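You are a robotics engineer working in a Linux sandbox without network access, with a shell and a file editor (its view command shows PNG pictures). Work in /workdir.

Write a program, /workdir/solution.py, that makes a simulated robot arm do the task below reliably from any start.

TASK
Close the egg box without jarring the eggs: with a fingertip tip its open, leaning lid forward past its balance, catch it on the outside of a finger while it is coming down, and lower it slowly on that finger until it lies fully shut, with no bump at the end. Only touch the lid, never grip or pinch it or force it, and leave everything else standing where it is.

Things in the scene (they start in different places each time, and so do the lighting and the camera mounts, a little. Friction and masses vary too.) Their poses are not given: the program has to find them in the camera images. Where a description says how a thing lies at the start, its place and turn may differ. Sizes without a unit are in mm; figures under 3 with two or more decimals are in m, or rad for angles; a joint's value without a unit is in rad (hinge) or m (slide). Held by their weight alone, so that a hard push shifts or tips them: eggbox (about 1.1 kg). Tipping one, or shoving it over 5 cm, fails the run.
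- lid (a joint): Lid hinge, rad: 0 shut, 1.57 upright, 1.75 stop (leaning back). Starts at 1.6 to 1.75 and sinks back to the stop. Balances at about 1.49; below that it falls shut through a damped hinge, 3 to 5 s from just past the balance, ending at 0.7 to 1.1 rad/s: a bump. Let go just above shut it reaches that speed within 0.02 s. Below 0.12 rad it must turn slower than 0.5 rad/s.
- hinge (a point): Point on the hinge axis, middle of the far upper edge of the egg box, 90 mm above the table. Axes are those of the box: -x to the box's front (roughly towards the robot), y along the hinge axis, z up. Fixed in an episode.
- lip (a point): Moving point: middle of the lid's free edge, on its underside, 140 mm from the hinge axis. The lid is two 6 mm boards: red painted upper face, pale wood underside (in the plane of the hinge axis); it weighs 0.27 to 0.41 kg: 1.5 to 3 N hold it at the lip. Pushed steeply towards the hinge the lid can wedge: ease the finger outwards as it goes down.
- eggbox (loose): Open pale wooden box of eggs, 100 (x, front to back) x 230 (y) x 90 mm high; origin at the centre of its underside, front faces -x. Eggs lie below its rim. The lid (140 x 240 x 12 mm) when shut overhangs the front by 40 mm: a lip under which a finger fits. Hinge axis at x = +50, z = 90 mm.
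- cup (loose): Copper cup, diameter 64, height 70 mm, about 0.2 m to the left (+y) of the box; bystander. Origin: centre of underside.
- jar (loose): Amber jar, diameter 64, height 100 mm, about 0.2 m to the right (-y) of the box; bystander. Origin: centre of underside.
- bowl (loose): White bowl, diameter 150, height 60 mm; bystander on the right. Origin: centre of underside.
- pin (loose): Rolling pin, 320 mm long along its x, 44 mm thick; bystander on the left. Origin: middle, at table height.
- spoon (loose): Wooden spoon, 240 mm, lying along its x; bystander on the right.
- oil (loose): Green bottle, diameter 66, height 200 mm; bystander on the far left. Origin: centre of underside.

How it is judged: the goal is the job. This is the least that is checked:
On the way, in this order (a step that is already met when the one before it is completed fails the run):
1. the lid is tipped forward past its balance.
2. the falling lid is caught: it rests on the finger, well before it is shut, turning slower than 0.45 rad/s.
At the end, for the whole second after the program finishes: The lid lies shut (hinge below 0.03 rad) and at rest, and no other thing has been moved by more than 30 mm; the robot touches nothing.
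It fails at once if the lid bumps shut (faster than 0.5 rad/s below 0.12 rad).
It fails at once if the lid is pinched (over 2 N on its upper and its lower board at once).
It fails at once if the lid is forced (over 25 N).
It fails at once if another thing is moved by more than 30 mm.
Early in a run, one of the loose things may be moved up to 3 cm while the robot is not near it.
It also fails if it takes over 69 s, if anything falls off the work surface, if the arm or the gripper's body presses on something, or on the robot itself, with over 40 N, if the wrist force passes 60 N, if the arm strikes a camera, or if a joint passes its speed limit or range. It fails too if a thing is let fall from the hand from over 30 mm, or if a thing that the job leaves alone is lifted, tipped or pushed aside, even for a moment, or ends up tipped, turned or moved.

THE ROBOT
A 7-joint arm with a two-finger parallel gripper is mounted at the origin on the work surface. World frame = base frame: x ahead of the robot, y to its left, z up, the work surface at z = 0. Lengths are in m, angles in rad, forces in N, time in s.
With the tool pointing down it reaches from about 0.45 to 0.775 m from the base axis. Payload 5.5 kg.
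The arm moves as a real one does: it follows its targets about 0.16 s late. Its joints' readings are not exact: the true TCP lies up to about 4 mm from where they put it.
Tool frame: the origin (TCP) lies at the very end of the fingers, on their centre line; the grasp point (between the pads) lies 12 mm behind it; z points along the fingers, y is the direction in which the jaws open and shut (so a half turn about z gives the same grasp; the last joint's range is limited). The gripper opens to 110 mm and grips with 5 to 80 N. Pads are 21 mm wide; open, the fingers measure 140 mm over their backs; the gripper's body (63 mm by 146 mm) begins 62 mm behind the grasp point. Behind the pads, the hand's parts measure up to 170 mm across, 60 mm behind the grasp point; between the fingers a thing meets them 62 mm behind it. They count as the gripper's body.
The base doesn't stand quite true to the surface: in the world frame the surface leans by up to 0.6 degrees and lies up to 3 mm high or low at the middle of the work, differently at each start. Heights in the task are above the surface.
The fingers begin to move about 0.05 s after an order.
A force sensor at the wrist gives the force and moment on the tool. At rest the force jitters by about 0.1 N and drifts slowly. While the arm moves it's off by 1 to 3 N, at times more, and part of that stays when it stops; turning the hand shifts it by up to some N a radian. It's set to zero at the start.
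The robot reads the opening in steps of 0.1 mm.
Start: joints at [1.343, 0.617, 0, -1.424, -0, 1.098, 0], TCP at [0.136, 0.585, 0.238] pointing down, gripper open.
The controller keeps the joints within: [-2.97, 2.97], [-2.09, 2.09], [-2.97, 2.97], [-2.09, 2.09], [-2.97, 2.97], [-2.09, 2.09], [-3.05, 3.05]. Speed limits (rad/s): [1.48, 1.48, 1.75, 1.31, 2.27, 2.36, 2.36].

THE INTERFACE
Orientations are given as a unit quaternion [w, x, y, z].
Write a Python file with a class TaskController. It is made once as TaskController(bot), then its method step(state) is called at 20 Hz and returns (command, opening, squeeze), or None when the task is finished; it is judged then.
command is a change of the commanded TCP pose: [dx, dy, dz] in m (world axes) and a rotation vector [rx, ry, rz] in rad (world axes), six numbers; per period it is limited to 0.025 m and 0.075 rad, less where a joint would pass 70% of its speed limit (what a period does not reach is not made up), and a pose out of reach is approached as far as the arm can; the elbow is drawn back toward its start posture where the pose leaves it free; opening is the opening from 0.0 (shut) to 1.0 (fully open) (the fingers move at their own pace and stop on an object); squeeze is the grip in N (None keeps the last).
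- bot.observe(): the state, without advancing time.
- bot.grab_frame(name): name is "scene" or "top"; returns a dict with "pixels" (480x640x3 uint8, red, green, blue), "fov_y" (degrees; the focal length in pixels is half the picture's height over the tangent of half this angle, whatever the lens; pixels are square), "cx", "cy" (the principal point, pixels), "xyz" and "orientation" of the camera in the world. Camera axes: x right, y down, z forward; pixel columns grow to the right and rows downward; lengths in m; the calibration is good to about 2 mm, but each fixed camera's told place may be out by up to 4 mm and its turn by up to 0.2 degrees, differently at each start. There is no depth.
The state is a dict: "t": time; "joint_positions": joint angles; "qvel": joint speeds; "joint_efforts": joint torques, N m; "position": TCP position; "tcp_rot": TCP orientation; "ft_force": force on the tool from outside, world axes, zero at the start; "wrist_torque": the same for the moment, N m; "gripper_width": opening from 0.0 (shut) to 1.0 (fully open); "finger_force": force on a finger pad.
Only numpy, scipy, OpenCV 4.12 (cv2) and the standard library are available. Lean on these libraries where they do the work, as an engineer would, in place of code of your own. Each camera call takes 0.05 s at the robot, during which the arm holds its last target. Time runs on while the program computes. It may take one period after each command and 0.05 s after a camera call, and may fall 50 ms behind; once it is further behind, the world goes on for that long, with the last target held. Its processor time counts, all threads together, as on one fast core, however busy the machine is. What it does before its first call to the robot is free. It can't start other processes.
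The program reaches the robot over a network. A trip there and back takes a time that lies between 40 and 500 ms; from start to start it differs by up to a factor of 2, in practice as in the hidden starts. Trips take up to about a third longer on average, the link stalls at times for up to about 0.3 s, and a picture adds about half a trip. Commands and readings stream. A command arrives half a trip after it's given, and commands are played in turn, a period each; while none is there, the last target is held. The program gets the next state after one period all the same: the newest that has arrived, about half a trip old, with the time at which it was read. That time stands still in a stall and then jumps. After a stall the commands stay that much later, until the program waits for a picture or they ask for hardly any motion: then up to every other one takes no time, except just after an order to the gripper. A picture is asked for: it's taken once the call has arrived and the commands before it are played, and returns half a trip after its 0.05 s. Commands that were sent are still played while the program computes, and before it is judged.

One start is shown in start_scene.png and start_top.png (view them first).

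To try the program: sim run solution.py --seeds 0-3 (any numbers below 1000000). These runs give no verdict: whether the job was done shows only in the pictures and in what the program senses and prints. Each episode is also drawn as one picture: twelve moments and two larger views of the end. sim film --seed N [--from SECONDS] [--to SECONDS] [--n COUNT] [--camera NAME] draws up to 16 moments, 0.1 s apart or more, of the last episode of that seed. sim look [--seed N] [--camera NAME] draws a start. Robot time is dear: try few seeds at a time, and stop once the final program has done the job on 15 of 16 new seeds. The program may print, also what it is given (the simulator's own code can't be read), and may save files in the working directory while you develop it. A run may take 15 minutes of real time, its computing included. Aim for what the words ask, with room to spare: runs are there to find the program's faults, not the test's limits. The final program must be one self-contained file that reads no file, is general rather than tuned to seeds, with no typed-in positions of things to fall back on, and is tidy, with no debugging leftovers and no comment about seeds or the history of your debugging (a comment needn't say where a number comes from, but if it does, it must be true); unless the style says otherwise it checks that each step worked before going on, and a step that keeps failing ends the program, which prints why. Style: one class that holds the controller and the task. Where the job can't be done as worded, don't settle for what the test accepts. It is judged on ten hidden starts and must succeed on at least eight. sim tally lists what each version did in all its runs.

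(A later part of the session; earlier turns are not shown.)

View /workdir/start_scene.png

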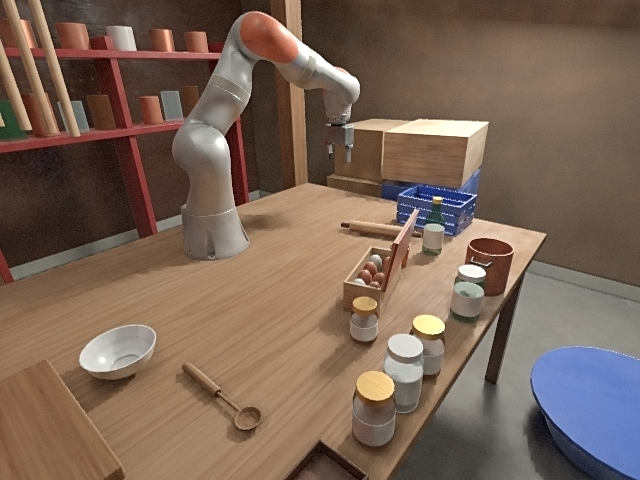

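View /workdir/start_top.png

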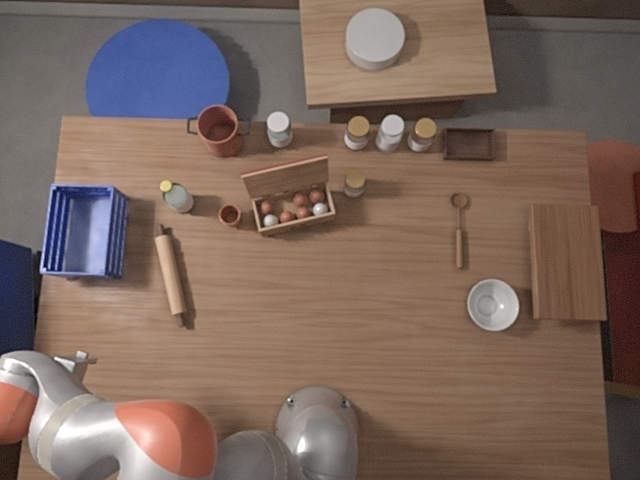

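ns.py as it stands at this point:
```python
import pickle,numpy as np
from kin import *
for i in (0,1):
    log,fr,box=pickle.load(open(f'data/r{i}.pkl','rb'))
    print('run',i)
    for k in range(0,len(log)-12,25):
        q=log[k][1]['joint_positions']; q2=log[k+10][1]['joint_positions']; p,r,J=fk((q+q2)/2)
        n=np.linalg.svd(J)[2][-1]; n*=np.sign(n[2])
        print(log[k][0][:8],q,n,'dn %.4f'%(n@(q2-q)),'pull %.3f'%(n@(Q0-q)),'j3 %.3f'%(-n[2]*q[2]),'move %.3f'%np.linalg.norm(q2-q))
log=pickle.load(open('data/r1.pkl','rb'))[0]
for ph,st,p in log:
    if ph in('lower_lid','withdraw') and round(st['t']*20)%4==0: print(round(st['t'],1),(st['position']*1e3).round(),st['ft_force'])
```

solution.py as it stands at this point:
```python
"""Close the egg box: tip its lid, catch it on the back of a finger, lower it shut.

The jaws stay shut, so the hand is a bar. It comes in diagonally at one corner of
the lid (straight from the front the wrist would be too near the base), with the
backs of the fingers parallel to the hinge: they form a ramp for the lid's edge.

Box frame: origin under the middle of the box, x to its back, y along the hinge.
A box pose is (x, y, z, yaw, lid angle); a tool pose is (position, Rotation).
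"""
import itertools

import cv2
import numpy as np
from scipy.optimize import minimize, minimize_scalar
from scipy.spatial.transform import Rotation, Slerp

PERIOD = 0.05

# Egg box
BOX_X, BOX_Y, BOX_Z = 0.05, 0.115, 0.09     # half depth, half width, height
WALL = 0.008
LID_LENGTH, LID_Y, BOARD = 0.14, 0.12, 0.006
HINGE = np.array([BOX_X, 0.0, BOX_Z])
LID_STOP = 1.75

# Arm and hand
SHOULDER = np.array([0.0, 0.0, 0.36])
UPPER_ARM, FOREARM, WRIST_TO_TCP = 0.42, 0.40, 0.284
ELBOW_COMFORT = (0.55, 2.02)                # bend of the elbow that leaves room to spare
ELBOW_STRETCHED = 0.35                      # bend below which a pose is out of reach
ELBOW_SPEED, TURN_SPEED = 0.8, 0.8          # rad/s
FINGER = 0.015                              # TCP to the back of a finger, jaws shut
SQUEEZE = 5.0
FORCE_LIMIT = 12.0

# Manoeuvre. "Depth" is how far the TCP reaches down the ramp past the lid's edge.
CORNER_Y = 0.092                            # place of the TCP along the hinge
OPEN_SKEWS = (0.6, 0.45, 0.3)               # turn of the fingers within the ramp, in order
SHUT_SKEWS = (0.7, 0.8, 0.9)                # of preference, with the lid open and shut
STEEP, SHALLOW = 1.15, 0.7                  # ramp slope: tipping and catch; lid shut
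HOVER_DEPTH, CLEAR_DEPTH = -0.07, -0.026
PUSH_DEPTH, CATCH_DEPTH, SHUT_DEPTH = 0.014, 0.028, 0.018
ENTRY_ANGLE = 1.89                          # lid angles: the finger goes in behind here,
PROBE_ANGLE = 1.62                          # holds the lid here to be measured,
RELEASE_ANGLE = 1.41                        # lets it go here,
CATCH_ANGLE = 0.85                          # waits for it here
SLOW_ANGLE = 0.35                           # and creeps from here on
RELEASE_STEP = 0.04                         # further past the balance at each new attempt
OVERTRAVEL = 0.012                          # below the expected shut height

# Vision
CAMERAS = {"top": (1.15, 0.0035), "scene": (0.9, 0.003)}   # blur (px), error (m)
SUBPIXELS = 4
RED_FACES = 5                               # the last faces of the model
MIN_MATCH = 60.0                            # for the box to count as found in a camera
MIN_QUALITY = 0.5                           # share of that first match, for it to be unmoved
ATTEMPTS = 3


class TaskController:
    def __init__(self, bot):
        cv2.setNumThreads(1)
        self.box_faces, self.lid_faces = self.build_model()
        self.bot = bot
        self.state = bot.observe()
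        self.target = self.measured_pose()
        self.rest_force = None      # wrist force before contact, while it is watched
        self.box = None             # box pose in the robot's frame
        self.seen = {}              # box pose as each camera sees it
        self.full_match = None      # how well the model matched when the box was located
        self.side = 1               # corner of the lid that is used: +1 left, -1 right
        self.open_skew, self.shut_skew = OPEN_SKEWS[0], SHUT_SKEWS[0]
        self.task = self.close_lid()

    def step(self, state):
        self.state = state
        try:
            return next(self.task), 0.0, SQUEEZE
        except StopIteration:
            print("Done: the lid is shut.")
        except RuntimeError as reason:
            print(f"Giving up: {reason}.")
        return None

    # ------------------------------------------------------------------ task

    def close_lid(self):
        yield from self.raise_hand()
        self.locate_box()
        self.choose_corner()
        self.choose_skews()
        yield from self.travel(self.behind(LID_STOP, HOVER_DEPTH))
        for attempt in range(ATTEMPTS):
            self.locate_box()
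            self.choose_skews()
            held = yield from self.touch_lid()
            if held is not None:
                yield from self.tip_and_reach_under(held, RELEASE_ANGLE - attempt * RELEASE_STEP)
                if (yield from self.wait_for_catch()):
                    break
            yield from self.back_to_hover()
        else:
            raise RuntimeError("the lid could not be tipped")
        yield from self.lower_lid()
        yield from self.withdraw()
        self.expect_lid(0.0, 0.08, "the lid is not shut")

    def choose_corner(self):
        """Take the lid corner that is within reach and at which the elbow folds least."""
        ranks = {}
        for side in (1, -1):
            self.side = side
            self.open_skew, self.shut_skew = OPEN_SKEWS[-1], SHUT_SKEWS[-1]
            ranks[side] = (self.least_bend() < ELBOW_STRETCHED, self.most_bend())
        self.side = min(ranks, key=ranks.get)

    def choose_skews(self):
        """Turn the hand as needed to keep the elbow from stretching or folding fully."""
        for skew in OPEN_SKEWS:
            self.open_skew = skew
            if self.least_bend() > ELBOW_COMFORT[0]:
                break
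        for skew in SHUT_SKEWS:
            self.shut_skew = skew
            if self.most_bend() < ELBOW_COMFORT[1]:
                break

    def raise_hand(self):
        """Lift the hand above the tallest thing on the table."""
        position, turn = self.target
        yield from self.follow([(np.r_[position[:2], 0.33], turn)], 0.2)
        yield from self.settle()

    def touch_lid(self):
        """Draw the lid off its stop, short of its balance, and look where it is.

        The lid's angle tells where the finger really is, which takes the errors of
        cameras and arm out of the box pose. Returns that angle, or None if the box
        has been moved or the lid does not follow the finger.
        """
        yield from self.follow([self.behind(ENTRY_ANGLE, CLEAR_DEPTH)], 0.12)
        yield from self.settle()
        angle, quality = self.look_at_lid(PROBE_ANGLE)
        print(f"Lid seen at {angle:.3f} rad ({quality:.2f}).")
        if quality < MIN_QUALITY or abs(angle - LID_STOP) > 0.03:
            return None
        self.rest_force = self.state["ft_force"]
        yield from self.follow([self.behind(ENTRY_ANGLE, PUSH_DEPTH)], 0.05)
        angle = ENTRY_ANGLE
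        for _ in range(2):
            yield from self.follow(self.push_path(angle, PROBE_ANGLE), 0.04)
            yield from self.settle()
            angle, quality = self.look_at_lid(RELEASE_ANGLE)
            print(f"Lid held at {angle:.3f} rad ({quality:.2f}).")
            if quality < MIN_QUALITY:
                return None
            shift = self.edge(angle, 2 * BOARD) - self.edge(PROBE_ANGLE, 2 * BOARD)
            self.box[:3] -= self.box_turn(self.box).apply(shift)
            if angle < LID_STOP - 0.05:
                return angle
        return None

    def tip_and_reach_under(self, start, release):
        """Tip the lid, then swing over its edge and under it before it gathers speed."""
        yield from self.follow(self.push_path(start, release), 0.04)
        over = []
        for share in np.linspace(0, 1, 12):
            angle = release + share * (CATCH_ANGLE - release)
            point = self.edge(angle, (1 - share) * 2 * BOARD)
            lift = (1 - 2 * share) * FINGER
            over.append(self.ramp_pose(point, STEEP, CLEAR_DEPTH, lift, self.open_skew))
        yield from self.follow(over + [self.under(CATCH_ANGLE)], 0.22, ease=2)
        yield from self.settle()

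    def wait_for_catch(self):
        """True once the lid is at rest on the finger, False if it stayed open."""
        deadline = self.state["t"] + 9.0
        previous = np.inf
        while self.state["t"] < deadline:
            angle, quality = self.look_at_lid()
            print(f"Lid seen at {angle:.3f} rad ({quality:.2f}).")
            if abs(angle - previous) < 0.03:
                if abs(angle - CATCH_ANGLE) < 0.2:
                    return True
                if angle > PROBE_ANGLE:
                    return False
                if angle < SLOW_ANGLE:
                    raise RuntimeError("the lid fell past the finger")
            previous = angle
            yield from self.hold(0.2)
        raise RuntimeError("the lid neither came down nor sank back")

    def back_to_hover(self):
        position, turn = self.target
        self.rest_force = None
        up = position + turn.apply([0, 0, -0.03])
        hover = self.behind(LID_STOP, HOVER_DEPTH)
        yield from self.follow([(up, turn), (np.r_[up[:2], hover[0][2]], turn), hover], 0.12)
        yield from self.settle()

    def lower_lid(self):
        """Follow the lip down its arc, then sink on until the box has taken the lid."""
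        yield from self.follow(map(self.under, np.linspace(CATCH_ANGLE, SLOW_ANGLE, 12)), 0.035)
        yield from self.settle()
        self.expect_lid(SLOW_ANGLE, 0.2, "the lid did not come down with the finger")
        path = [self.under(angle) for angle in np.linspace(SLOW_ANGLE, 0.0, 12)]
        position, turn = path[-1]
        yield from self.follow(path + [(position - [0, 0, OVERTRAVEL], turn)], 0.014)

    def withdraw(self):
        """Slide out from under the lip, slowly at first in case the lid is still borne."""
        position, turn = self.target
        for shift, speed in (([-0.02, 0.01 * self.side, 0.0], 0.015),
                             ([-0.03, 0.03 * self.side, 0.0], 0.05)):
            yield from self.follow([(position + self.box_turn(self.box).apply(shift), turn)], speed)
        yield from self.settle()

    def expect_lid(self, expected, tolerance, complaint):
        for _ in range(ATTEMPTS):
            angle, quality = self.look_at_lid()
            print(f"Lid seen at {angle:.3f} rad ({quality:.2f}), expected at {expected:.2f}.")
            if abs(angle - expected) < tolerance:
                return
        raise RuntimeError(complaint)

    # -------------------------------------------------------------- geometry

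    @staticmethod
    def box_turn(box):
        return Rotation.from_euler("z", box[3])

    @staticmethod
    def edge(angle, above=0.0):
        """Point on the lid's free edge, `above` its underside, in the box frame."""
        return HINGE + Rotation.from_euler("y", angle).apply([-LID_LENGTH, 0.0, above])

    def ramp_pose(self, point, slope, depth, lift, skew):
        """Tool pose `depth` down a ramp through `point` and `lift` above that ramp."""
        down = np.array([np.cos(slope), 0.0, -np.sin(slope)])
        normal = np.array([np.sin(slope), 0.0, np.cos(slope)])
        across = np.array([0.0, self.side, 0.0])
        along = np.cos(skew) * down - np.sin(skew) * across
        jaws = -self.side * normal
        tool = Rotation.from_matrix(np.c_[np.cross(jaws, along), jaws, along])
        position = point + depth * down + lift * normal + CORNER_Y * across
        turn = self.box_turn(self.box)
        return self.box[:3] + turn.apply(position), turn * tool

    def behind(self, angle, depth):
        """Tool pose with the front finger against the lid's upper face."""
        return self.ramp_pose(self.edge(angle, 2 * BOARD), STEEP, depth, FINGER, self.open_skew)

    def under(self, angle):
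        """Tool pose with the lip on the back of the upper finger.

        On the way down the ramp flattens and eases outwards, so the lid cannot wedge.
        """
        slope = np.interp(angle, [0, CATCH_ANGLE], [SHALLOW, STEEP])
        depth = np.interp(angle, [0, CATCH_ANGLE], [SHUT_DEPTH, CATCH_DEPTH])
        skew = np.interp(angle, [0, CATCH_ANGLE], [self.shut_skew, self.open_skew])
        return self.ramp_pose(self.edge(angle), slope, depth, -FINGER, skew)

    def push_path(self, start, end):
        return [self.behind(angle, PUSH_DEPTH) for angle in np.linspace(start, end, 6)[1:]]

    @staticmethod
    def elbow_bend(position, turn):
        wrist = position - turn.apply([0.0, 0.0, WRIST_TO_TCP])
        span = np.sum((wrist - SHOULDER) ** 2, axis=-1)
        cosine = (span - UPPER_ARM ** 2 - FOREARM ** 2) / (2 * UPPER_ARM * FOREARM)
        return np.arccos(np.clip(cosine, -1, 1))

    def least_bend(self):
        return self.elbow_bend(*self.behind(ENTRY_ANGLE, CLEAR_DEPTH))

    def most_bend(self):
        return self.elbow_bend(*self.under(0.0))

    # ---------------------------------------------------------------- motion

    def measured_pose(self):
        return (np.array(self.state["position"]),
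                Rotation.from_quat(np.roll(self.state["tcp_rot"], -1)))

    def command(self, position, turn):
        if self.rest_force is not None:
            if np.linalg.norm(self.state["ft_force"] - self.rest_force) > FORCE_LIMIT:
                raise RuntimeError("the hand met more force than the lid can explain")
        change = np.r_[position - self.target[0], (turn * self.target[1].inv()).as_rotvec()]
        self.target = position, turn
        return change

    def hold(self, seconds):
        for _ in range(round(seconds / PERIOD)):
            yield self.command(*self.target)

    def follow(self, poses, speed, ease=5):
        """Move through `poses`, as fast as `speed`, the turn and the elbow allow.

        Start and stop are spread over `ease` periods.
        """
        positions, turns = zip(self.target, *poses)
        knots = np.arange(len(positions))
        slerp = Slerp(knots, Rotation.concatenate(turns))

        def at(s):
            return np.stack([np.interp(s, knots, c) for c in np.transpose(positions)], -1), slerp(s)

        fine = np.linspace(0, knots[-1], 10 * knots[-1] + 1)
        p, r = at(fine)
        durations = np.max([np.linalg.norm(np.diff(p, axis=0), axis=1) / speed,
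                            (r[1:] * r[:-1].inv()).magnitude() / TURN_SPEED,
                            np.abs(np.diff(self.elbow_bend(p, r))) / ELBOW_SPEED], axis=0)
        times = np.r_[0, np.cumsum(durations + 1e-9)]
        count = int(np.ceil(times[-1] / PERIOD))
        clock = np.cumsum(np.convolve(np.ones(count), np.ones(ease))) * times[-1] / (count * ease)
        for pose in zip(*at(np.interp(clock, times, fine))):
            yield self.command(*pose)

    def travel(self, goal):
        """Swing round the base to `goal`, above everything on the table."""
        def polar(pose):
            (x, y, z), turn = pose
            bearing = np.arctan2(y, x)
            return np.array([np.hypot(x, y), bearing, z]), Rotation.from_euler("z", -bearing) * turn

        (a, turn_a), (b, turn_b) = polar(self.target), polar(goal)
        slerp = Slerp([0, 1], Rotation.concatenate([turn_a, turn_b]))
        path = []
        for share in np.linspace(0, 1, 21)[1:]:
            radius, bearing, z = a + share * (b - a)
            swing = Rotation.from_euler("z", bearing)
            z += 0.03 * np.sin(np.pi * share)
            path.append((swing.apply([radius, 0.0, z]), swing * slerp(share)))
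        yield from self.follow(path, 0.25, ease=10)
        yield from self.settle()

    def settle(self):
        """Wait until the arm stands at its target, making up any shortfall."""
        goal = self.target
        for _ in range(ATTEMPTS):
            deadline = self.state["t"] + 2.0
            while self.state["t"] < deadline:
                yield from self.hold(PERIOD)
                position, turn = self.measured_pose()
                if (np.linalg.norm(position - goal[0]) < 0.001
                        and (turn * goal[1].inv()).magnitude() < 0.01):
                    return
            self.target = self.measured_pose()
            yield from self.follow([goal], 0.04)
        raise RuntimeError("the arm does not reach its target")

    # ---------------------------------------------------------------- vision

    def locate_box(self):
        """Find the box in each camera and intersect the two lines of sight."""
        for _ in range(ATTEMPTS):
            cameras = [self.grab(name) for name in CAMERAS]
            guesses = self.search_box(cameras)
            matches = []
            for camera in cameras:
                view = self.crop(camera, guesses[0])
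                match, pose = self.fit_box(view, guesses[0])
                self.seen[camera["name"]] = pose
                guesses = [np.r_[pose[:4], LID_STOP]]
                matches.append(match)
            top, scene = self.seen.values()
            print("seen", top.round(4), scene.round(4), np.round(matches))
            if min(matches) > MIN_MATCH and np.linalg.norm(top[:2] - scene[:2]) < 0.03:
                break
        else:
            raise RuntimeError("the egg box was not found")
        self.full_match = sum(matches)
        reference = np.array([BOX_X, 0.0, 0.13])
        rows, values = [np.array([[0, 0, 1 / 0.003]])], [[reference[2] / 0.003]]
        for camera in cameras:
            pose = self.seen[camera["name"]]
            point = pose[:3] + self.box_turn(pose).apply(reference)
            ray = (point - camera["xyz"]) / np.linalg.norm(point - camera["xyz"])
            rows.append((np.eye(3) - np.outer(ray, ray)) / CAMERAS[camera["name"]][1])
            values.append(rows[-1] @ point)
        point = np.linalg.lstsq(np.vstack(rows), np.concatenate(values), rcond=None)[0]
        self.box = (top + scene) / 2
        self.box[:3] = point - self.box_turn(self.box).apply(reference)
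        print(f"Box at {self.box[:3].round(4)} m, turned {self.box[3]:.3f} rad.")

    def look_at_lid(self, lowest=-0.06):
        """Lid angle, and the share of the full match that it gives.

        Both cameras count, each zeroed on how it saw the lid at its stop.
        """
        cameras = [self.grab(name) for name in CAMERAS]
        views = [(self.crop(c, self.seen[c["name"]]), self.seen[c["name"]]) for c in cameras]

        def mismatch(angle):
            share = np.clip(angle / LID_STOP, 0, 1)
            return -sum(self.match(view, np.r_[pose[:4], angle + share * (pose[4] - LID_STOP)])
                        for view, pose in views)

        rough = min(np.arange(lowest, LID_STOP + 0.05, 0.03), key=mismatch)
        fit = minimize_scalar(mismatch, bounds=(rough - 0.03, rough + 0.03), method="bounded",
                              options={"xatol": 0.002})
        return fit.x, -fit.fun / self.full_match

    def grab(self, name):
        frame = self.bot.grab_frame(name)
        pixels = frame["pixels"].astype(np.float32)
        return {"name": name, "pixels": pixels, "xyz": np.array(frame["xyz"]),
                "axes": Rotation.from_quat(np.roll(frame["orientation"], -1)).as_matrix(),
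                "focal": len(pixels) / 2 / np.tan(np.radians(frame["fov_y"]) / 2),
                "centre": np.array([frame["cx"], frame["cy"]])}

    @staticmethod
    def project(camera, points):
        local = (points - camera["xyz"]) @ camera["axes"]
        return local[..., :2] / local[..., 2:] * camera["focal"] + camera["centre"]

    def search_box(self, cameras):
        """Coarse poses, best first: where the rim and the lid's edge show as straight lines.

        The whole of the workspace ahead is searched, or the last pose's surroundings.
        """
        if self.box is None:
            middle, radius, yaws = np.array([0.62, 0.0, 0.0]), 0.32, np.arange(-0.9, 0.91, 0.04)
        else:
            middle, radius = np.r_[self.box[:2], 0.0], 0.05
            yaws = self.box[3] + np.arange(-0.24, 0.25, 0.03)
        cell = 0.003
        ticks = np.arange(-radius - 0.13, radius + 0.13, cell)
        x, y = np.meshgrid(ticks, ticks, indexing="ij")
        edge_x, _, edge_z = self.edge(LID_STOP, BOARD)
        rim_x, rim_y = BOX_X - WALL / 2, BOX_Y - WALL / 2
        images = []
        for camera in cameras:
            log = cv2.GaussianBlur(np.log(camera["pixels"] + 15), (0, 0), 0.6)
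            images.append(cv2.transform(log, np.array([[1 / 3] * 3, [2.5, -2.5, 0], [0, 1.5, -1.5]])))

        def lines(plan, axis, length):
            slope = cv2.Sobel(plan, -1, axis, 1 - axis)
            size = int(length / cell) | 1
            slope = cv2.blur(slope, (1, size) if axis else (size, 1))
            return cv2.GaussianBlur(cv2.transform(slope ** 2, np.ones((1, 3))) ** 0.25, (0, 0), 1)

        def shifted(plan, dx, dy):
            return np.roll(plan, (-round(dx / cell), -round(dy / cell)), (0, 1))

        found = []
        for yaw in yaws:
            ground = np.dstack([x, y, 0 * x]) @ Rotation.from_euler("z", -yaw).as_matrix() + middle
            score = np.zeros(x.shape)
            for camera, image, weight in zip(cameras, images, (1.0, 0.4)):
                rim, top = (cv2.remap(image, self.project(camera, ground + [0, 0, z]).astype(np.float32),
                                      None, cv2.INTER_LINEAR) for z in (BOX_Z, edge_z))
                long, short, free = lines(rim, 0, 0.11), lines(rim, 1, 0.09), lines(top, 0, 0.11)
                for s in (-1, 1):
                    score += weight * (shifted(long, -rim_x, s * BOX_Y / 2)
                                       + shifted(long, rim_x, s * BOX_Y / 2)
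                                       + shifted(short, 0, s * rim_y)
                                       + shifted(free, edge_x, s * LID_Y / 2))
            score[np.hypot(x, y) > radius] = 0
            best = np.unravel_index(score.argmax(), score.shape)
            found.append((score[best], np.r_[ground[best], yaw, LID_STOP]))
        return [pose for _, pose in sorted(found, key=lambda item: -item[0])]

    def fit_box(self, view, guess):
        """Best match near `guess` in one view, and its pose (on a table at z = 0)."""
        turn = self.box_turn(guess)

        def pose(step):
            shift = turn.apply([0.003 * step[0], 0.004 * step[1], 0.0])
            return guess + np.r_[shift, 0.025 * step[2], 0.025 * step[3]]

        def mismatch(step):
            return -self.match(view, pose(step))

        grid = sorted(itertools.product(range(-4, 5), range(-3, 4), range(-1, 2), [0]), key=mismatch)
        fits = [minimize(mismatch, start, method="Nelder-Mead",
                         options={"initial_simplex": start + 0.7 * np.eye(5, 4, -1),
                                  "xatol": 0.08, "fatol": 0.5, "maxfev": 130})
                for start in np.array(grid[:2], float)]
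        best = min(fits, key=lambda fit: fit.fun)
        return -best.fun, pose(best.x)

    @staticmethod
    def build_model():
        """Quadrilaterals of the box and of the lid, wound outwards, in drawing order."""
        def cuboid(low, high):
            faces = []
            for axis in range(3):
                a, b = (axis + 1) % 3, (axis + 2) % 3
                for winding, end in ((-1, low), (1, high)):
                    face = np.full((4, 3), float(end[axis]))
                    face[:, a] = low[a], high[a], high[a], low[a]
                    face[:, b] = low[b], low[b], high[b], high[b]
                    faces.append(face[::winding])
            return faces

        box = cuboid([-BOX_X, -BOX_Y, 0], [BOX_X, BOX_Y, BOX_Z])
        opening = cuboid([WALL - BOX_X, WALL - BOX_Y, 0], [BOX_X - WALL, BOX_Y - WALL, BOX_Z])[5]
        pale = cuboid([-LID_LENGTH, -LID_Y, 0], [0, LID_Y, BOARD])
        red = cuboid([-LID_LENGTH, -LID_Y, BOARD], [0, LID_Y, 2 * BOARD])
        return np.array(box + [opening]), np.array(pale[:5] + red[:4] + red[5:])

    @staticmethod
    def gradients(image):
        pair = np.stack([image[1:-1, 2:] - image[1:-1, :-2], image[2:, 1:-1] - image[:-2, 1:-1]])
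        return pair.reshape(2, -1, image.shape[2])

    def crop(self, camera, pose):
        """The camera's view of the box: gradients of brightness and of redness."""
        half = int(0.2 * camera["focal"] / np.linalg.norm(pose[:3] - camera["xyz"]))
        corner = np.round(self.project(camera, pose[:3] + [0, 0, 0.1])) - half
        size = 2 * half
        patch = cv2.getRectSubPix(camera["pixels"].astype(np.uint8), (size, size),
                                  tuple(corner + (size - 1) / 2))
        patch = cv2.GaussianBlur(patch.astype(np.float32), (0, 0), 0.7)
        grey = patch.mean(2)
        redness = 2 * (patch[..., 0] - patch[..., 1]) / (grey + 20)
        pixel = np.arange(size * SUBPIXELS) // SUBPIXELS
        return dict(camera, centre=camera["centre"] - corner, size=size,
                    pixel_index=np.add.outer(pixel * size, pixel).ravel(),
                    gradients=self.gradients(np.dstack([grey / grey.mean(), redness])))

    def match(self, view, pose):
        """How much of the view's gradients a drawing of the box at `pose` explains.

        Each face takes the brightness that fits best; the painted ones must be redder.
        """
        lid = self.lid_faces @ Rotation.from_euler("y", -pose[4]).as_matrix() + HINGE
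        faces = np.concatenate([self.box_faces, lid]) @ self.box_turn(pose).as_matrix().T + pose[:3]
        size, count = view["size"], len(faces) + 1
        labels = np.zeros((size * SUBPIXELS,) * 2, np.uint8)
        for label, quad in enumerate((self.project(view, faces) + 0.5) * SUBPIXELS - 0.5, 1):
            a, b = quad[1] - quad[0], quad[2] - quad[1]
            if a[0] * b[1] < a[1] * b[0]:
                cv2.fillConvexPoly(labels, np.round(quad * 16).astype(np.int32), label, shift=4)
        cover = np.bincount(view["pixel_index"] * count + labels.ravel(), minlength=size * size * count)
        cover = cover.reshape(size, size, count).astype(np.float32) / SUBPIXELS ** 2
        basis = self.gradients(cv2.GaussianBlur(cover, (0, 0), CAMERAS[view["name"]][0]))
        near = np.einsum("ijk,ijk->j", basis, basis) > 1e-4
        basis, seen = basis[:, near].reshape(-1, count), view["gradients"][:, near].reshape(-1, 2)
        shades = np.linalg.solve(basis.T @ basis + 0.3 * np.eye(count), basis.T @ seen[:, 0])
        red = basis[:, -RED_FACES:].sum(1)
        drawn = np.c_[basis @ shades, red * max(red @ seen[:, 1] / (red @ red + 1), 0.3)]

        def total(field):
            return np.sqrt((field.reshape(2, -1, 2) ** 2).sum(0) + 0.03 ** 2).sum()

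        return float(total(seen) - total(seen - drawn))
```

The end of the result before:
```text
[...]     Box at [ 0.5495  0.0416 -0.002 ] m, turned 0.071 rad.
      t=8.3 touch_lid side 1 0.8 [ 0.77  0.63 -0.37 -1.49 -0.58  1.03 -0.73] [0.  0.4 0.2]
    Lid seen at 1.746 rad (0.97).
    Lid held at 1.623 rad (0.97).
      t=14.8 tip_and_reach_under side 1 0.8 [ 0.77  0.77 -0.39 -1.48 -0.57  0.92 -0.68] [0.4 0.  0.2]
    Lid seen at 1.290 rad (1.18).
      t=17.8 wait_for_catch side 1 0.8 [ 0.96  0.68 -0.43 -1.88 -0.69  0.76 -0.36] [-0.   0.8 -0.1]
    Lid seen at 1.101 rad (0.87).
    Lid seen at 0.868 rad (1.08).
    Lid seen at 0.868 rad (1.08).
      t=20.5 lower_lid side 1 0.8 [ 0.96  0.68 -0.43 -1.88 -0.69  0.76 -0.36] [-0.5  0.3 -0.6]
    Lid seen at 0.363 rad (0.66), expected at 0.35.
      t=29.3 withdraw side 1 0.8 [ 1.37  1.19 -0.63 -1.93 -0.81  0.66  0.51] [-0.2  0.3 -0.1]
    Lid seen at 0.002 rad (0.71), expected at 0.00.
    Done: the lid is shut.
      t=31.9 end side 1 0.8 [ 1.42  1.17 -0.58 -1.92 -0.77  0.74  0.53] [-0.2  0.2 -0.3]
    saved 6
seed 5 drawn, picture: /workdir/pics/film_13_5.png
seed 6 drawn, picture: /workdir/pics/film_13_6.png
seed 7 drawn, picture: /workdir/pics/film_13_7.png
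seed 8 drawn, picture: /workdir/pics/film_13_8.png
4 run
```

```bash
cd /workdir; cat > ana.py <<'E'
import pickle,sys,cv2,numpy as np,solution as S
ids=[int(a) for a in sys.argv[1:]]
img=np.full((150*len(ids),900,3),255,np.uint8); rows=[]
for n,i in enumerate(ids):
    log,fr,box=pickle.load(open(f'data/r{i}.pkl','rb'))
    L=[(st['position'][2]-box[2],st['ft_force'][2],st['t']) for ph,st,p in log if ph in('lower_lid','withdraw')]
    L=np.array(L); f0=np.median(L[-25:,1])
    pts=np.c_[(L[:,2]-L[0,2])*70,150*n+50-(L[:,1]-f0)*30].astype(np.int32); cv2.polylines(img,[pts],False,(0,0,0))
    k=np.argmax(L[:,0]<.0658); cv2.line(img,(pts[k,0],150*n),(pts[k,0],150*n+140),(0,0,255))
    k=np.argmax(L[:,0]<L[:,0].min()+.0005); cv2.line(img,(pts[k,0],150*n),(pts[k,0],150*n+140),(255,0,0))
    cv2.putText(img,str(i),(5,150*n+20),0,.6,(0,0,0))
    row=[]
    for nm in('top','scene'):
        F=[f for f in fr if f[1]['name']==nm]
        for t,c,seen in (F[3],F[-3],F[-2]):
            u=S.TaskController.project(c,box[:3]+[0,0,.13]); row.append(cv2.resize(cv2.getRectSubPix(c['pixels'],(165,165),tuple(u)),None,fx=2,fy=2,interpolation=cv2.INTER_CUBIC))
    rows.append(np.hstack(row))
cv2.imwrite('v1.png',img); cv2.imwrite('v0.png',np.vstack(rows[:5])[...,::-1])
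E
python ana.py 2 4 5 6 7 3
```

View /workdir/v0.png

View /workdir/v1.png

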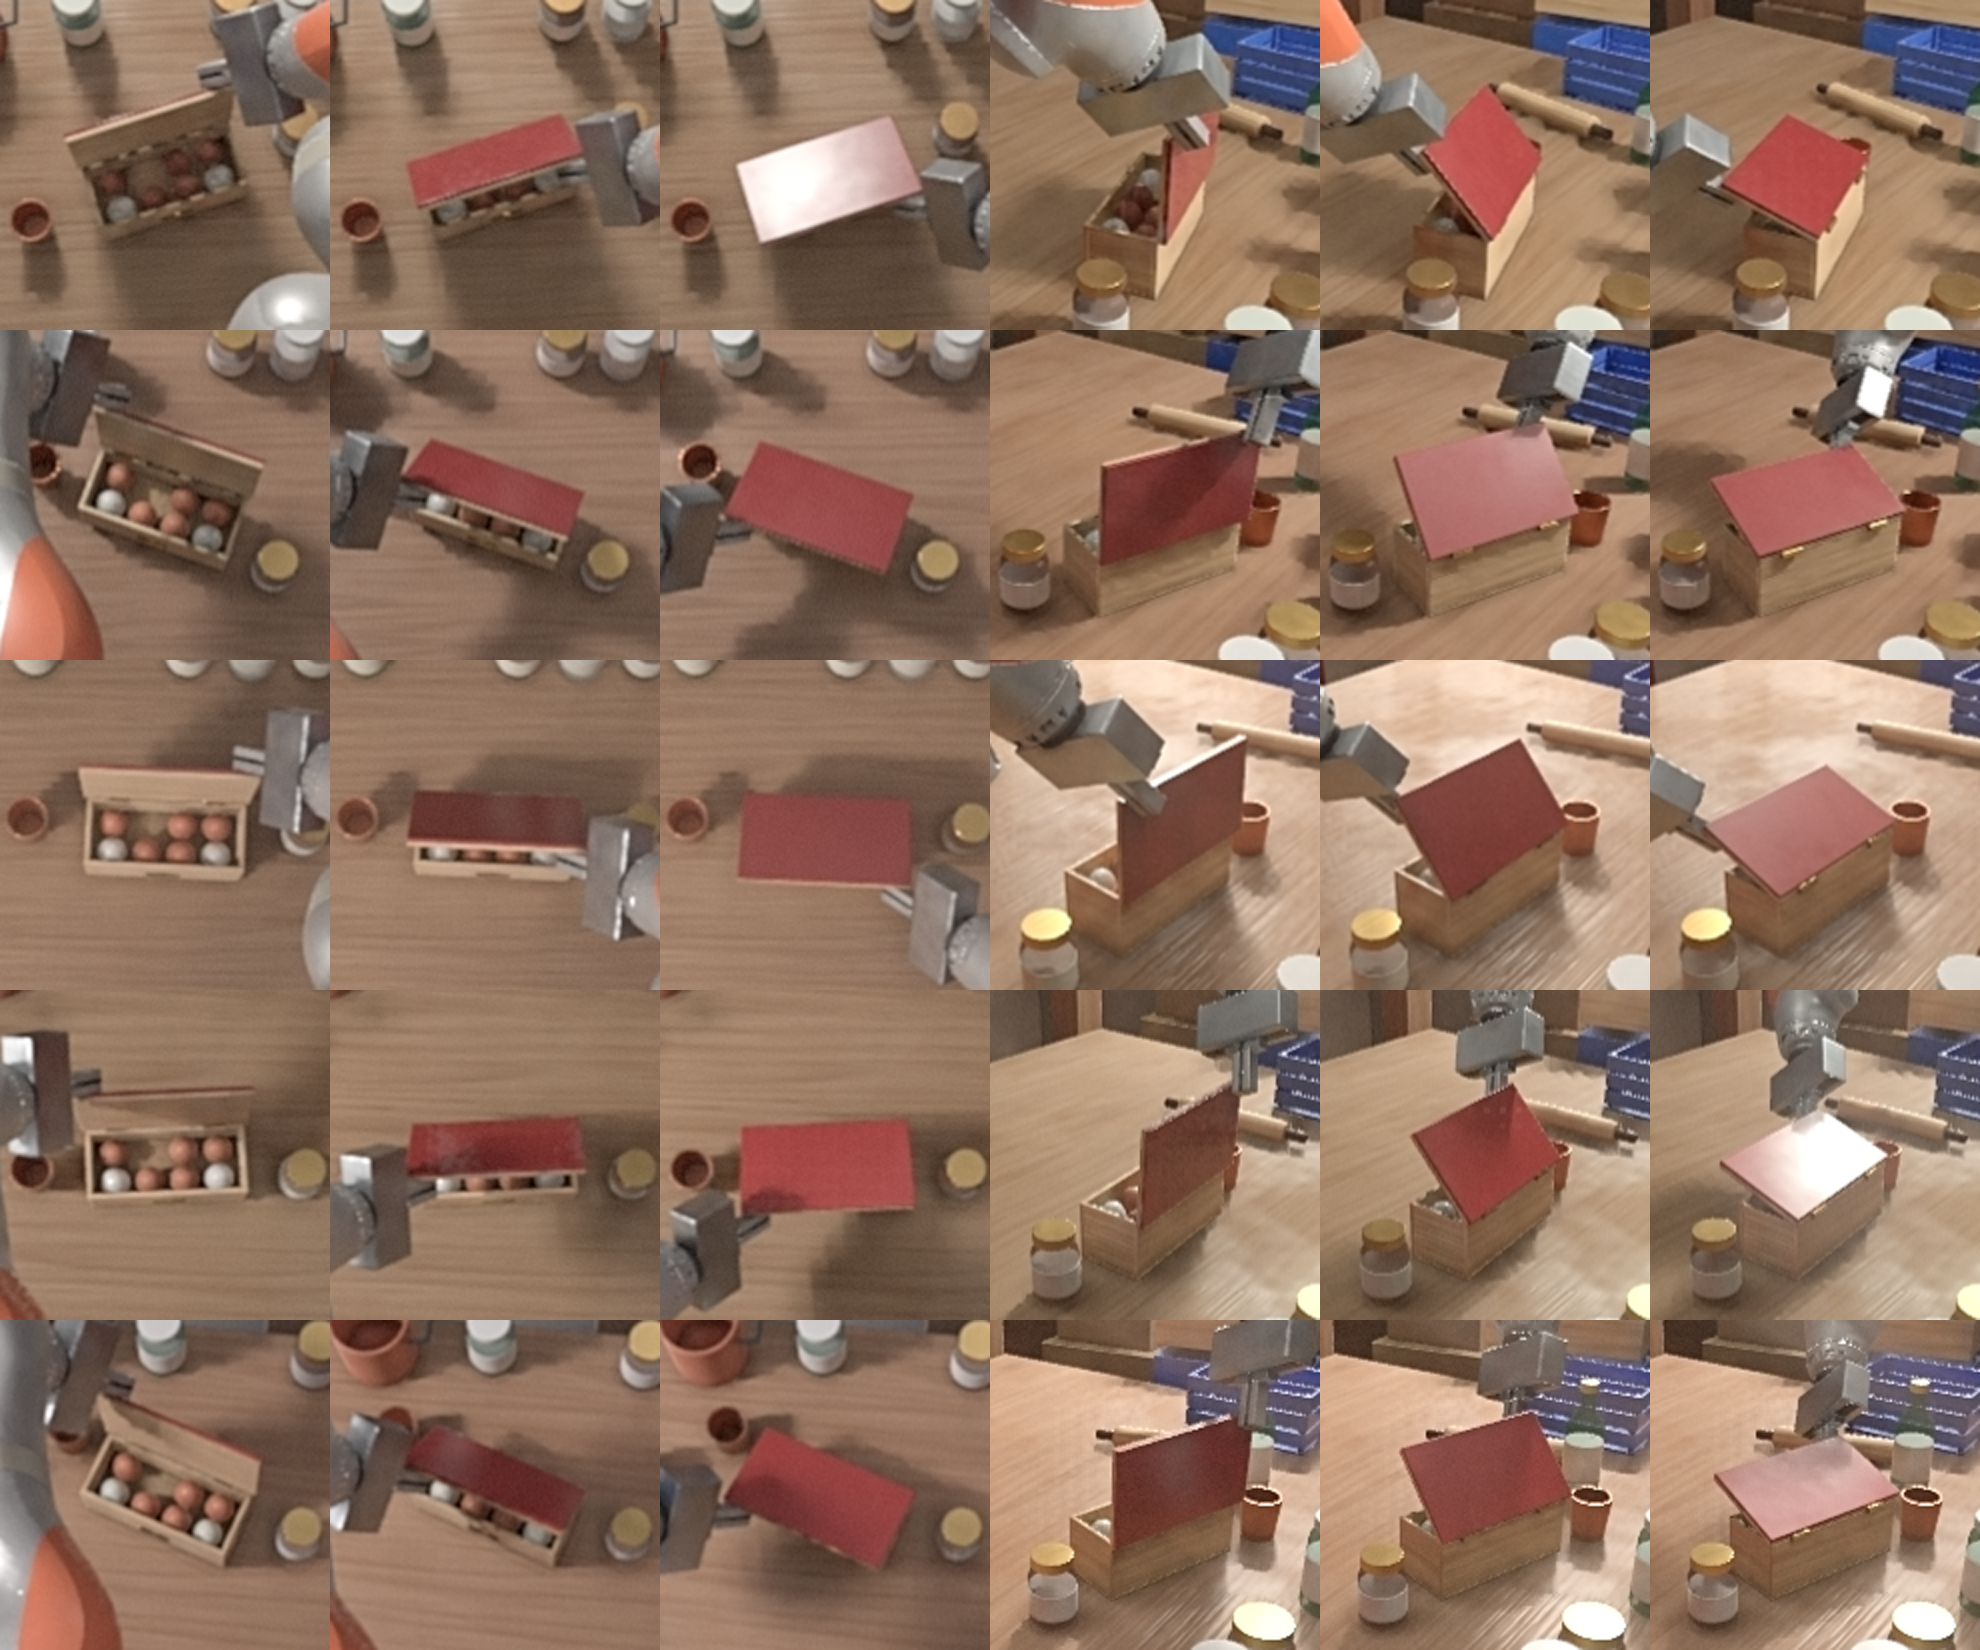

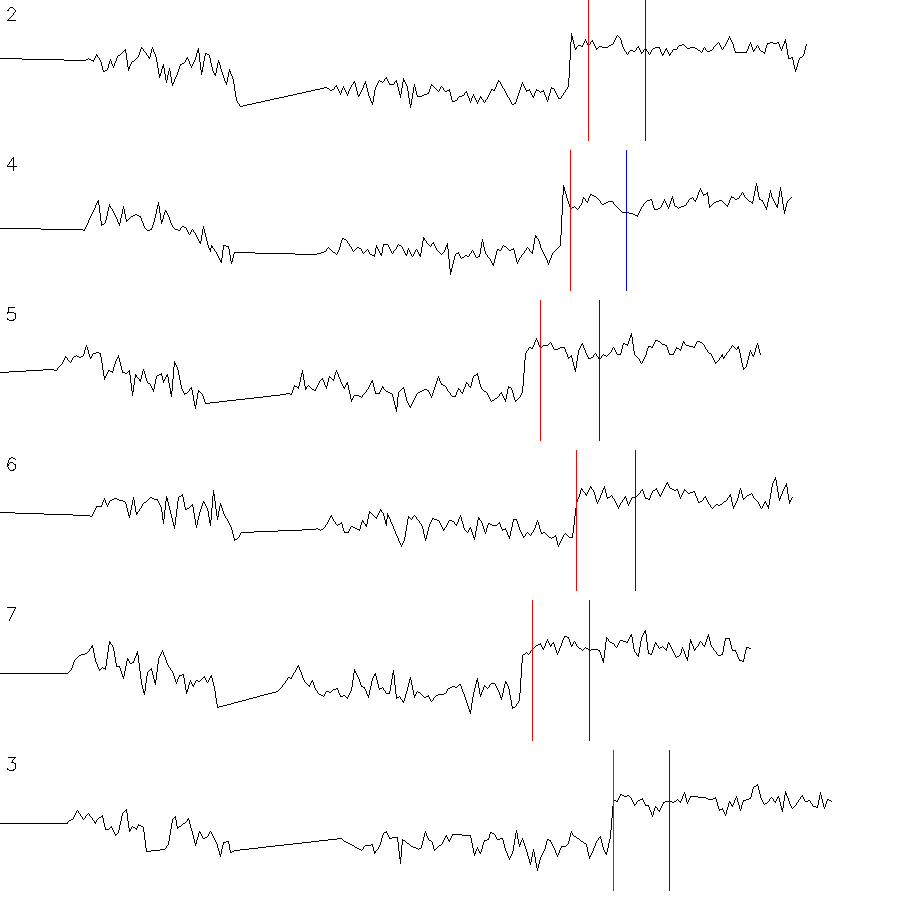

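```bash
cd /workdir; sed -i 's/^ENTRY_ANGLE = 1.89 /ENTRY_ANGLE = 1.90 /; s/^PROBE_ANGLE = 1.62/PROBE_ANGLE = 1.64/' solution.py
cat > tail2.py <<'E'

_B2 = TaskController
class TaskController(_B2):
    def withdraw(s):
        p,r=s.target
        for out in (0,.010):
            q=p+s.box_turn(s.box).apply([-out,0,0])
            yield from s.follow([(q,r)],.015); yield from s.settle()
            yield from s.follow([(q+[0,0,.035],r)],.02); yield from s.settle()
            print('LIFT out',out,'lid',s.look_at_lid(),'expected about',(.035-.012-out*np.tan(.7))/.14)
            yield from s.follow([(q,r)],.014)
        yield from s.follow([(p,r)],.015)
        yield from super().withdraw()
E
cat solution.py tail.py tail2.py > dev2.py; sim run dev2.py --seeds 6-7 | grep -E "seed|LIFT|Done|Giv|held"
cat > q.py <<'E'
import pickle,numpy as np,solution as S
for i in (2,4,5,6):
    log,fr,box=pickle.load(open(f'data/r{i}.pkl','rb'))
    class B:
        def observe(s): return log[0][1]
    c=S.TaskController(B())
    def setk(k): F={f[1]['name']:f[1] for f in fr[2*k:2*k+2]}; c.grab=lambda n:F[n]
    seen=fr[4][2]; setk(1); c.full_match=sum(c.match(c.crop(c.grab(n),seen[n]),seen[n]) for n in seen)
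    for k,low in((2,1.62),(3,1.41)):
        setk(k); o=[]
        for d in([0,0],[.005,0],[-.005,0],[.01,0],[-.01,0],[0,.005],[0,.01],[0,-.02],[.02,0],[-.02,0]):
            c.seen={n:p+np.r_[c.box_turn(p).apply([*d,0]),0,0] for n,p in seen.items()}; o.append('%.2f/%.2f'%c.look_at_lid(low))
        print(i,k,*o)
E
OMP_NUM_THREADS=1 python q.py
```

```text
seed 6: ran (48.78 s, 9.29 s of it while the program computed)
    Lid held at 1.589 rad (0.97).
    LIFT out 0 lid (np.float64(0.13891112096545077), np.float64(0.3362004539220466)) expected about 0.16428571428571428
    LIFT out 0.01 lid (np.float64(0.0758340994682465), np.float64(0.3014078965293642)) expected about 0.10412225853835147
    Done: the lid is shut.
seed 7: ran (48.05 s, 9.98 s of it while the program computed)
    Lid held at 1.609 rad (0.85).
    LIFT out 0 lid (np.float64(0.16544125282511987), np.float64(0.4276198854203387)) expected about 0.16428571428571428
    LIFT out 0.01 lid (np.float64(0.09350720394047593), np.float64(0.41065086624963526)) expected about 0.10412225853835147
    Done: the lid is shut.
seed 6 drawn, picture: /workdir/pics/film_15_6.png
seed 7 drawn, picture: /workdir/pics/film_15_7.png
2 2 1.75/0.82 1.71/0.48 1.79/0.44 1.68/0.39 1.79/0.23 1.75/0.69 1.75/0.53 1.76/0.33 1.60/0.23 1.79/0.04
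2 3 1.58/0.70 1.54/0.37 1.61/0.38 1.51/0.32 1.65/0.24 1.53/0.50 1.53/0.43 1.58/0.25 1.44/0.12 1.73/0.18
4 2 1.75/0.77 1.71/0.56 1.79/0.56 1.67/0.44 1.80/0.27 1.75/0.57 1.75/0.39 1.75/0.29 1.60/0.26 1.80/-0.01
4 3 1.60/0.59 1.57/0.49 1.64/0.48 1.53/0.42 1.68/0.34 1.60/0.42 1.60/0.27 1.60/0.23 1.46/0.26 1.75/0.16
5 2 1.75/0.99 1.71/0.73 1.80/0.74 1.68/0.47 1.80/0.36 1.75/0.62 1.75/0.36 1.78/0.27 1.60/0.28 1.60/-0.30
5 3 1.57/0.96 1.53/0.68 1.61/0.71 1.50/0.43 1.66/0.47 1.57/0.59 1.57/0.33 1.57/0.19 1.42/0.27 1.72/0.21
6 2 1.75/0.97 1.71/0.49 1.79/0.55 1.67/0.38 1.80/0.12 1.75/0.67 1.75/0.40 1.75/0.35 1.60/0.15 1.59/-0.34
6 3 1.62/0.96 1.58/0.50 1.66/0.55 1.55/0.42 1.70/0.29 1.62/0.67 1.62/0.39 1.62/0.38 1.48/0.19 1.78/0.16
```

```bash
cd /workdir; python - <<'E'
s=open('solution.py').read()
def rep(a,b):
    global s
    assert s.count(a)==1,a
    s=s.replace(a,b)
def between(a,b,new):
    global s
    i=s.index(a); j=s.index(b,i); s=s[:i]+new+s[j:]
rep("MIN_QUALITY = 0.5 ","MIN_QUALITY = 0.4 ")
rep("        for attempt in range(ATTEMPTS):\n            self.locate","        release = RELEASE_ANGLE\n        for _ in range(ATTEMPTS):\n            self.locate")
rep("held, RELEASE_ANGLE - attempt * RELEASE_STEP)","held, release)")
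rep("                    break\n            yield from self.back","                    break\n                release -= RELEASE_STEP\n            print(\"Starting again from above the lid.\")\n            yield from self.back")
rep("further past the balance at each new attempt","further past the balance after a failed tip")
rep('''        print(f"Lid seen at {angle:.3f} rad ({quality:.2f}).")
        if quality''','''        if quality''')
rep('''rad ({quality:.2f}).")
            if quality''','''rad (match {quality:.2f}).")
            if quality''')
rep('''            angle, quality = self.look_at_lid()
            print(f"Lid seen at {angle:.3f} rad ({quality:.2f}).")
''','''            angle, _ = self.look_at_lid()
''')
rep('''< 0.2:
                    return True''','''< 0.2:
                    print(f"Lid caught at {angle:.3f} rad.")
                    return True''')
rep('''            angle, quality = self.look_at_lid()
            print(f"Lid seen at {angle:.3f} rad ({quality:.2f}), exp''','''            angle, _ = self.look_at_lid()
            print(f"Lid at {angle:.3f} rad, exp''')
rep('''        yield from self.follow(path + [(position - [0, 0, OVERTRAVEL], turn)], 0.014)
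''','''        path.append((position - [0, 0, OVERTRAVEL], turn))
        readings = []
        for command in itertools.chain(self.follow(path, 0.014), self.settle()):
            readings.append((self.state["position"][2] - position[2], self.state["ft_force"][2]))
            yield command
        self.report_landing(*np.transpose(readings))

    @staticmethod
    def report_landing(heights, forces, window=8):
        """Say where the lid's weight left the finger; far too high means it slipped off."""
        rises = np.correlate(forces, np.repeat([-1.0, 1.0], window) / window)
        at = rises.argmax()
        print(f"{rises[at]:.1f} N left the finger "
              f"{1000 * heights[at + window]:+.1f} mm from the expected shut height.")
''')
between("            guesses = self.search_box(cameras)","            if min(matches)",'''            guesses = self.search_box(cameras)
            matches = []
            for camera in cameras:
                fits = [self.fit_box(self.crop(camera, guess), guess) for guess in guesses]
                match, pose = max(fits, key=lambda fit: fit[0])
                matches.append(match)
                self.seen[camera["name"]] = pose
                guesses = [np.r_[pose[:4], LID_STOP]]
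            top, scene = self.seen.values()
''')
rep('''        print(f"Box at {self.box[:3].round(4)} m, turned {self.box[3]:.3f} rad.")''','''        print("Box at ({:.3f}, {:.3f}, {:.3f}) m, turned {:.2f} rad.".format(*self.box[:4]))''')
rep('''        return [pose for _, pose in sorted(found, key=lambda item: -item[0])]
''','''        found.sort(key=lambda item: -item[0])
        guesses = []
        for value, pose in found:
            distinct = all(np.linalg.norm(pose[:2] - other[:2]) > 0.015 for other in guesses)
            if distinct and value > 0.85 * found[0][0]:
                guesses.append(pose)
        return guesses[:3]
''')
rep("Coarse poses, best first: where","Likely poses, roughly: where")
open('solution.py','w').write(s)
E
sed 's/^RELEASE_ANGLE = 1.41/RELEASE_ANGLE = 1.55/; s/^RELEASE_STEP = 0.04/RELEASE_STEP = 0.14/' solution.py > dev3.py; sim run dev3.py --seeds 8; sed -n 1,235p solution.py
```

```text
seed 8: ran (52.97 s, 15.53 s of it while the program computed)
  peaks (forces smoothed over 0.04 s; joint_speed as a share of its limit): {'wrist_N': 3.25, 'joint_speed': 0.45}
  printed:
    Box at (0.550, 0.041, -0.002) m, turned 0.07 rad.
    Box at (0.550, 0.042, -0.002) m, turned 0.07 rad.
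    Lid held at 1.643 rad (match 0.93).
    Starting again from above the lid.
    Box at (0.550, 0.042, -0.002) m, turned 0.07 rad.
    Lid held at 1.642 rad (match 0.92).
    Lid caught at 0.867 rad.
    Lid at 0.364 rad, expected at 0.35.
    1.0 N left the finger -1.1 mm from the expected shut height.
    Lid at 0.001 rad, expected at 0.00.
    Done: the lid is shut.
seed 8 drawn, picture: /workdir/pics/film_16_8.png
1 run
"""Close the egg box: tip its lid, catch it on the back of a finger, lower it shut.

The jaws stay shut, so the hand is a bar. It comes in diagonally at one corner of
the lid (straight from the front the wrist would be too near the base), with the
backs of the fingers parallel to the hinge: they form a ramp for the lid's edge.

Box frame: origin under the middle of the box, x to its back, y along the hinge.
A box pose is (x, y, z, yaw, lid angle); a tool pose is (position, Rotation).
"""
import itertools

import cv2
import numpy as np
from scipy.optimize import minimize, minimize_scalar
from scipy.spatial.transform import Rotation, Slerp

PERIOD = 0.05

# Egg box
BOX_X, BOX_Y, BOX_Z = 0.05, 0.115, 0.09     # half depth, half width, height
WALL = 0.008
LID_LENGTH, LID_Y, BOARD = 0.14, 0.12, 0.006
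HINGE = np.array([BOX_X, 0.0, BOX_Z])
LID_STOP = 1.75

# Arm and hand
SHOULDER = np.array([0.0, 0.0, 0.36])
UPPER_ARM, FOREARM, WRIST_TO_TCP = 0.42, 0.40, 0.284
ELBOW_COMFORT = (0.55, 2.02)                # bend of the elbow that leaves room to spare
ELBOW_STRETCHED = 0.35                      # bend below which a pose is out of reach
ELBOW_SPEED, TURN_SPEED = 0.8, 0.8          # rad/s
FINGER = 0.015                              # TCP to the back of a finger, jaws shut
SQUEEZE = 5.0
FORCE_LIMIT = 12.0

# Manoeuvre. "Depth" is how far the TCP reaches down the ramp past the lid's edge.
CORNER_Y = 0.092                            # place of the TCP along the hinge
OPEN_SKEWS = (0.6, 0.45, 0.3)               # turn of the fingers within the ramp, in order
SHUT_SKEWS = (0.7, 0.8, 0.9)                # of preference, with the lid open and shut
STEEP, SHALLOW = 1.15, 0.7                  # ramp slope: tipping and catch; lid shut
HOVER_DEPTH, CLEAR_DEPTH = -0.07, -0.026
PUSH_DEPTH, CATCH_DEPTH, SHUT_DEPTH = 0.014, 0.028, 0.018
ENTRY_ANGLE = 1.90                          # lid angles: the finger goes in behind here,
PROBE_ANGLE = 1.64                          # holds the lid here to be measured,
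RELEASE_ANGLE = 1.41                        # lets it go here,
CATCH_ANGLE = 0.85                          # waits for it here
SLOW_ANGLE = 0.35                           # and creeps from here on
RELEASE_STEP = 0.04                         # further past the balance after a failed tip
OVERTRAVEL = 0.012                          # below the expected shut height

# Vision
CAMERAS = {"top": (1.15, 0.0035), "scene": (0.9, 0.003)}   # blur (px), error (m)
SUBPIXELS = 4
RED_FACES = 5                               # the last faces of the model
MIN_MATCH = 60.0                            # for the box to count as found in a camera
MIN_QUALITY = 0.4                           # share of that first match, for it to be unmoved
ATTEMPTS = 3


class TaskController:
    def __init__(self, bot):
        cv2.setNumThreads(1)
        self.box_faces, self.lid_faces = self.build_model()
        self.bot = bot
        self.state = bot.observe()
        self.target = self.measured_pose()
        self.rest_force = None      # wrist force before contact, while it is watched
        self.box = None             # box pose in the robot's frame
        self.seen = {}              # box pose as each camera sees it
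        self.full_match = None      # how well the model matched when the box was located
        self.side = 1               # corner of the lid that is used: +1 left, -1 right
        self.open_skew, self.shut_skew = OPEN_SKEWS[0], SHUT_SKEWS[0]
        self.task = self.close_lid()

    def step(self, state):
        self.state = state
        try:
            return next(self.task), 0.0, SQUEEZE
        except StopIteration:
            print("Done: the lid is shut.")
        except RuntimeError as reason:
            print(f"Giving up: {reason}.")
        return None

    # ------------------------------------------------------------------ task

    def close_lid(self):
        yield from self.raise_hand()
        self.locate_box()
        self.choose_corner()
        self.choose_skews()
        yield from self.travel(self.behind(LID_STOP, HOVER_DEPTH))
        release = RELEASE_ANGLE
        for _ in range(ATTEMPTS):
            self.locate_box()
            self.choose_skews()
            held = yield from self.touch_lid()
            if held is not None:
                yield from self.tip_and_reach_under(held, release)
                if (yield from self.wait_for_catch()):
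                    break
                release -= RELEASE_STEP
            print("Starting again from above the lid.")
            yield from self.back_to_hover()
        else:
            raise RuntimeError("the lid could not be tipped")
        yield from self.lower_lid()
        yield from self.withdraw()
        self.expect_lid(0.0, 0.08, "the lid is not shut")

    def choose_corner(self):
        """Take the lid corner that is within reach and at which the elbow folds least."""
        ranks = {}
        for side in (1, -1):
            self.side = side
            self.open_skew, self.shut_skew = OPEN_SKEWS[-1], SHUT_SKEWS[-1]
            ranks[side] = (self.least_bend() < ELBOW_STRETCHED, self.most_bend())
        self.side = min(ranks, key=ranks.get)

    def choose_skews(self):
        """Turn the hand as needed to keep the elbow from stretching or folding fully."""
        for skew in OPEN_SKEWS:
            self.open_skew = skew
            if self.least_bend() > ELBOW_COMFORT[0]:
                break
        for skew in SHUT_SKEWS:
            self.shut_skew = skew
            if self.most_bend() < ELBOW_COMFORT[1]:
                break

    def raise_hand(self):
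        """Lift the hand above the tallest thing on the table."""
        position, turn = self.target
        yield from self.follow([(np.r_[position[:2], 0.33], turn)], 0.2)
        yield from self.settle()

    def touch_lid(self):
        """Draw the lid off its stop, short of its balance, and look where it is.

        The lid's angle tells where the finger really is, which takes the errors of
        cameras and arm out of the box pose. Returns that angle, or None if the box
        has been moved or the lid does not follow the finger.
        """
        yield from self.follow([self.behind(ENTRY_ANGLE, CLEAR_DEPTH)], 0.12)
        yield from self.settle()
        angle, quality = self.look_at_lid(PROBE_ANGLE)
        if quality < MIN_QUALITY or abs(angle - LID_STOP) > 0.03:
            return None
        self.rest_force = self.state["ft_force"]
        yield from self.follow([self.behind(ENTRY_ANGLE, PUSH_DEPTH)], 0.05)
        angle = ENTRY_ANGLE
        for _ in range(2):
            yield from self.follow(self.push_path(angle, PROBE_ANGLE), 0.04)
            yield from self.settle()
            angle, quality = self.look_at_lid(RELEASE_ANGLE)
            print(f"Lid held at {angle:.3f} rad (match {quality:.2f}).")
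            if quality < MIN_QUALITY:
                return None
            shift = self.edge(angle, 2 * BOARD) - self.edge(PROBE_ANGLE, 2 * BOARD)
            self.box[:3] -= self.box_turn(self.box).apply(shift)
            if angle < LID_STOP - 0.05:
                return angle
        return None

    def tip_and_reach_under(self, start, release):
        """Tip the lid, then swing over its edge and under it before it gathers speed."""
        yield from self.follow(self.push_path(start, release), 0.04)
        over = []
        for share in np.linspace(0, 1, 12):
            angle = release + share * (CATCH_ANGLE - release)
            point = self.edge(angle, (1 - share) * 2 * BOARD)
            lift = (1 - 2 * share) * FINGER
            over.append(self.ramp_pose(point, STEEP, CLEAR_DEPTH, lift, self.open_skew))
        yield from self.follow(over + [self.under(CATCH_ANGLE)], 0.22, ease=2)
        yield from self.settle()

    def wait_for_catch(self):
        """True once the lid is at rest on the finger, False if it stayed open."""
        deadline = self.state["t"] + 9.0
        previous = np.inf
        while self.state["t"] < deadline:
            angle, _ = self.look_at_lid()
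            if abs(angle - previous) < 0.03:
                if abs(angle - CATCH_ANGLE) < 0.2:
                    print(f"Lid caught at {angle:.3f} rad.")
                    return True
                if angle > PROBE_ANGLE:
                    return False
                if angle < SLOW_ANGLE:
                    raise RuntimeError("the lid fell past the finger")
            previous = angle
            yield from self.hold(0.2)
        raise RuntimeError("the lid neither came down nor sank back")

    def back_to_hover(self):
        position, turn = self.target
        self.rest_force = None
        up = position + turn.apply([0, 0, -0.03])
        hover = self.behind(LID_STOP, HOVER_DEPTH)
        yield from self.follow([(up, turn), (np.r_[up[:2], hover[0][2]], turn), hover], 0.12)
        yield from self.settle()

    def lower_lid(self):
        """Follow the lip down its arc, then sink on until the box has taken the lid."""
        yield from self.follow(map(self.under, np.linspace(CATCH_ANGLE, SLOW_ANGLE, 12)), 0.035)
        yield from self.settle()
        self.expect_lid(SLOW_ANGLE, 0.2, "the lid did not come down with the finger")
        path = [self.under(angle) for angle in np.linspace(SLOW_ANGLE, 0.0, 12)]
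        position, turn = path[-1]
        path.append((position - [0, 0, OVERTRAVEL], turn))
        readings = []
        for command in itertools.chain(self.follow(path, 0.014), self.settle()):
            readings.append((self.state["position"][2] - position[2], self.state["ft_force"][2]))
            yield command
        self.report_landing(*np.transpose(readings))

    @staticmethod
    def report_landing(heights, forces, window=8):
        """Say where the lid's weight left the finger; far too high means it slipped off."""
        rises = np.correlate(forces, np.repeat([-1.0, 1.0], window) / window)
        at = rises.argmax()
        print(f"{rises[at]:.1f} N left the finger "
              f"{1000 * heights[at + window]:+.1f} mm from the expected shut height.")

    def withdraw(self):
        """Slide out from under the lip, slowly at first in case the lid is still borne."""
        position, turn = self.target
        for shift, speed in (([-0.02, 0.01 * self.side, 0.0], 0.015),
                             ([-0.03, 0.03 * self.side, 0.0], 0.05)):
            yield from self.follow([(position + self.box_turn(self.box).apply(shift), turn)], speed)
        yield from self.settle()

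    def expect_lid(self, expected, tolerance, complaint):
        for _ in range(ATTEMPTS):
            angle, _ = self.look_at_lid()
```

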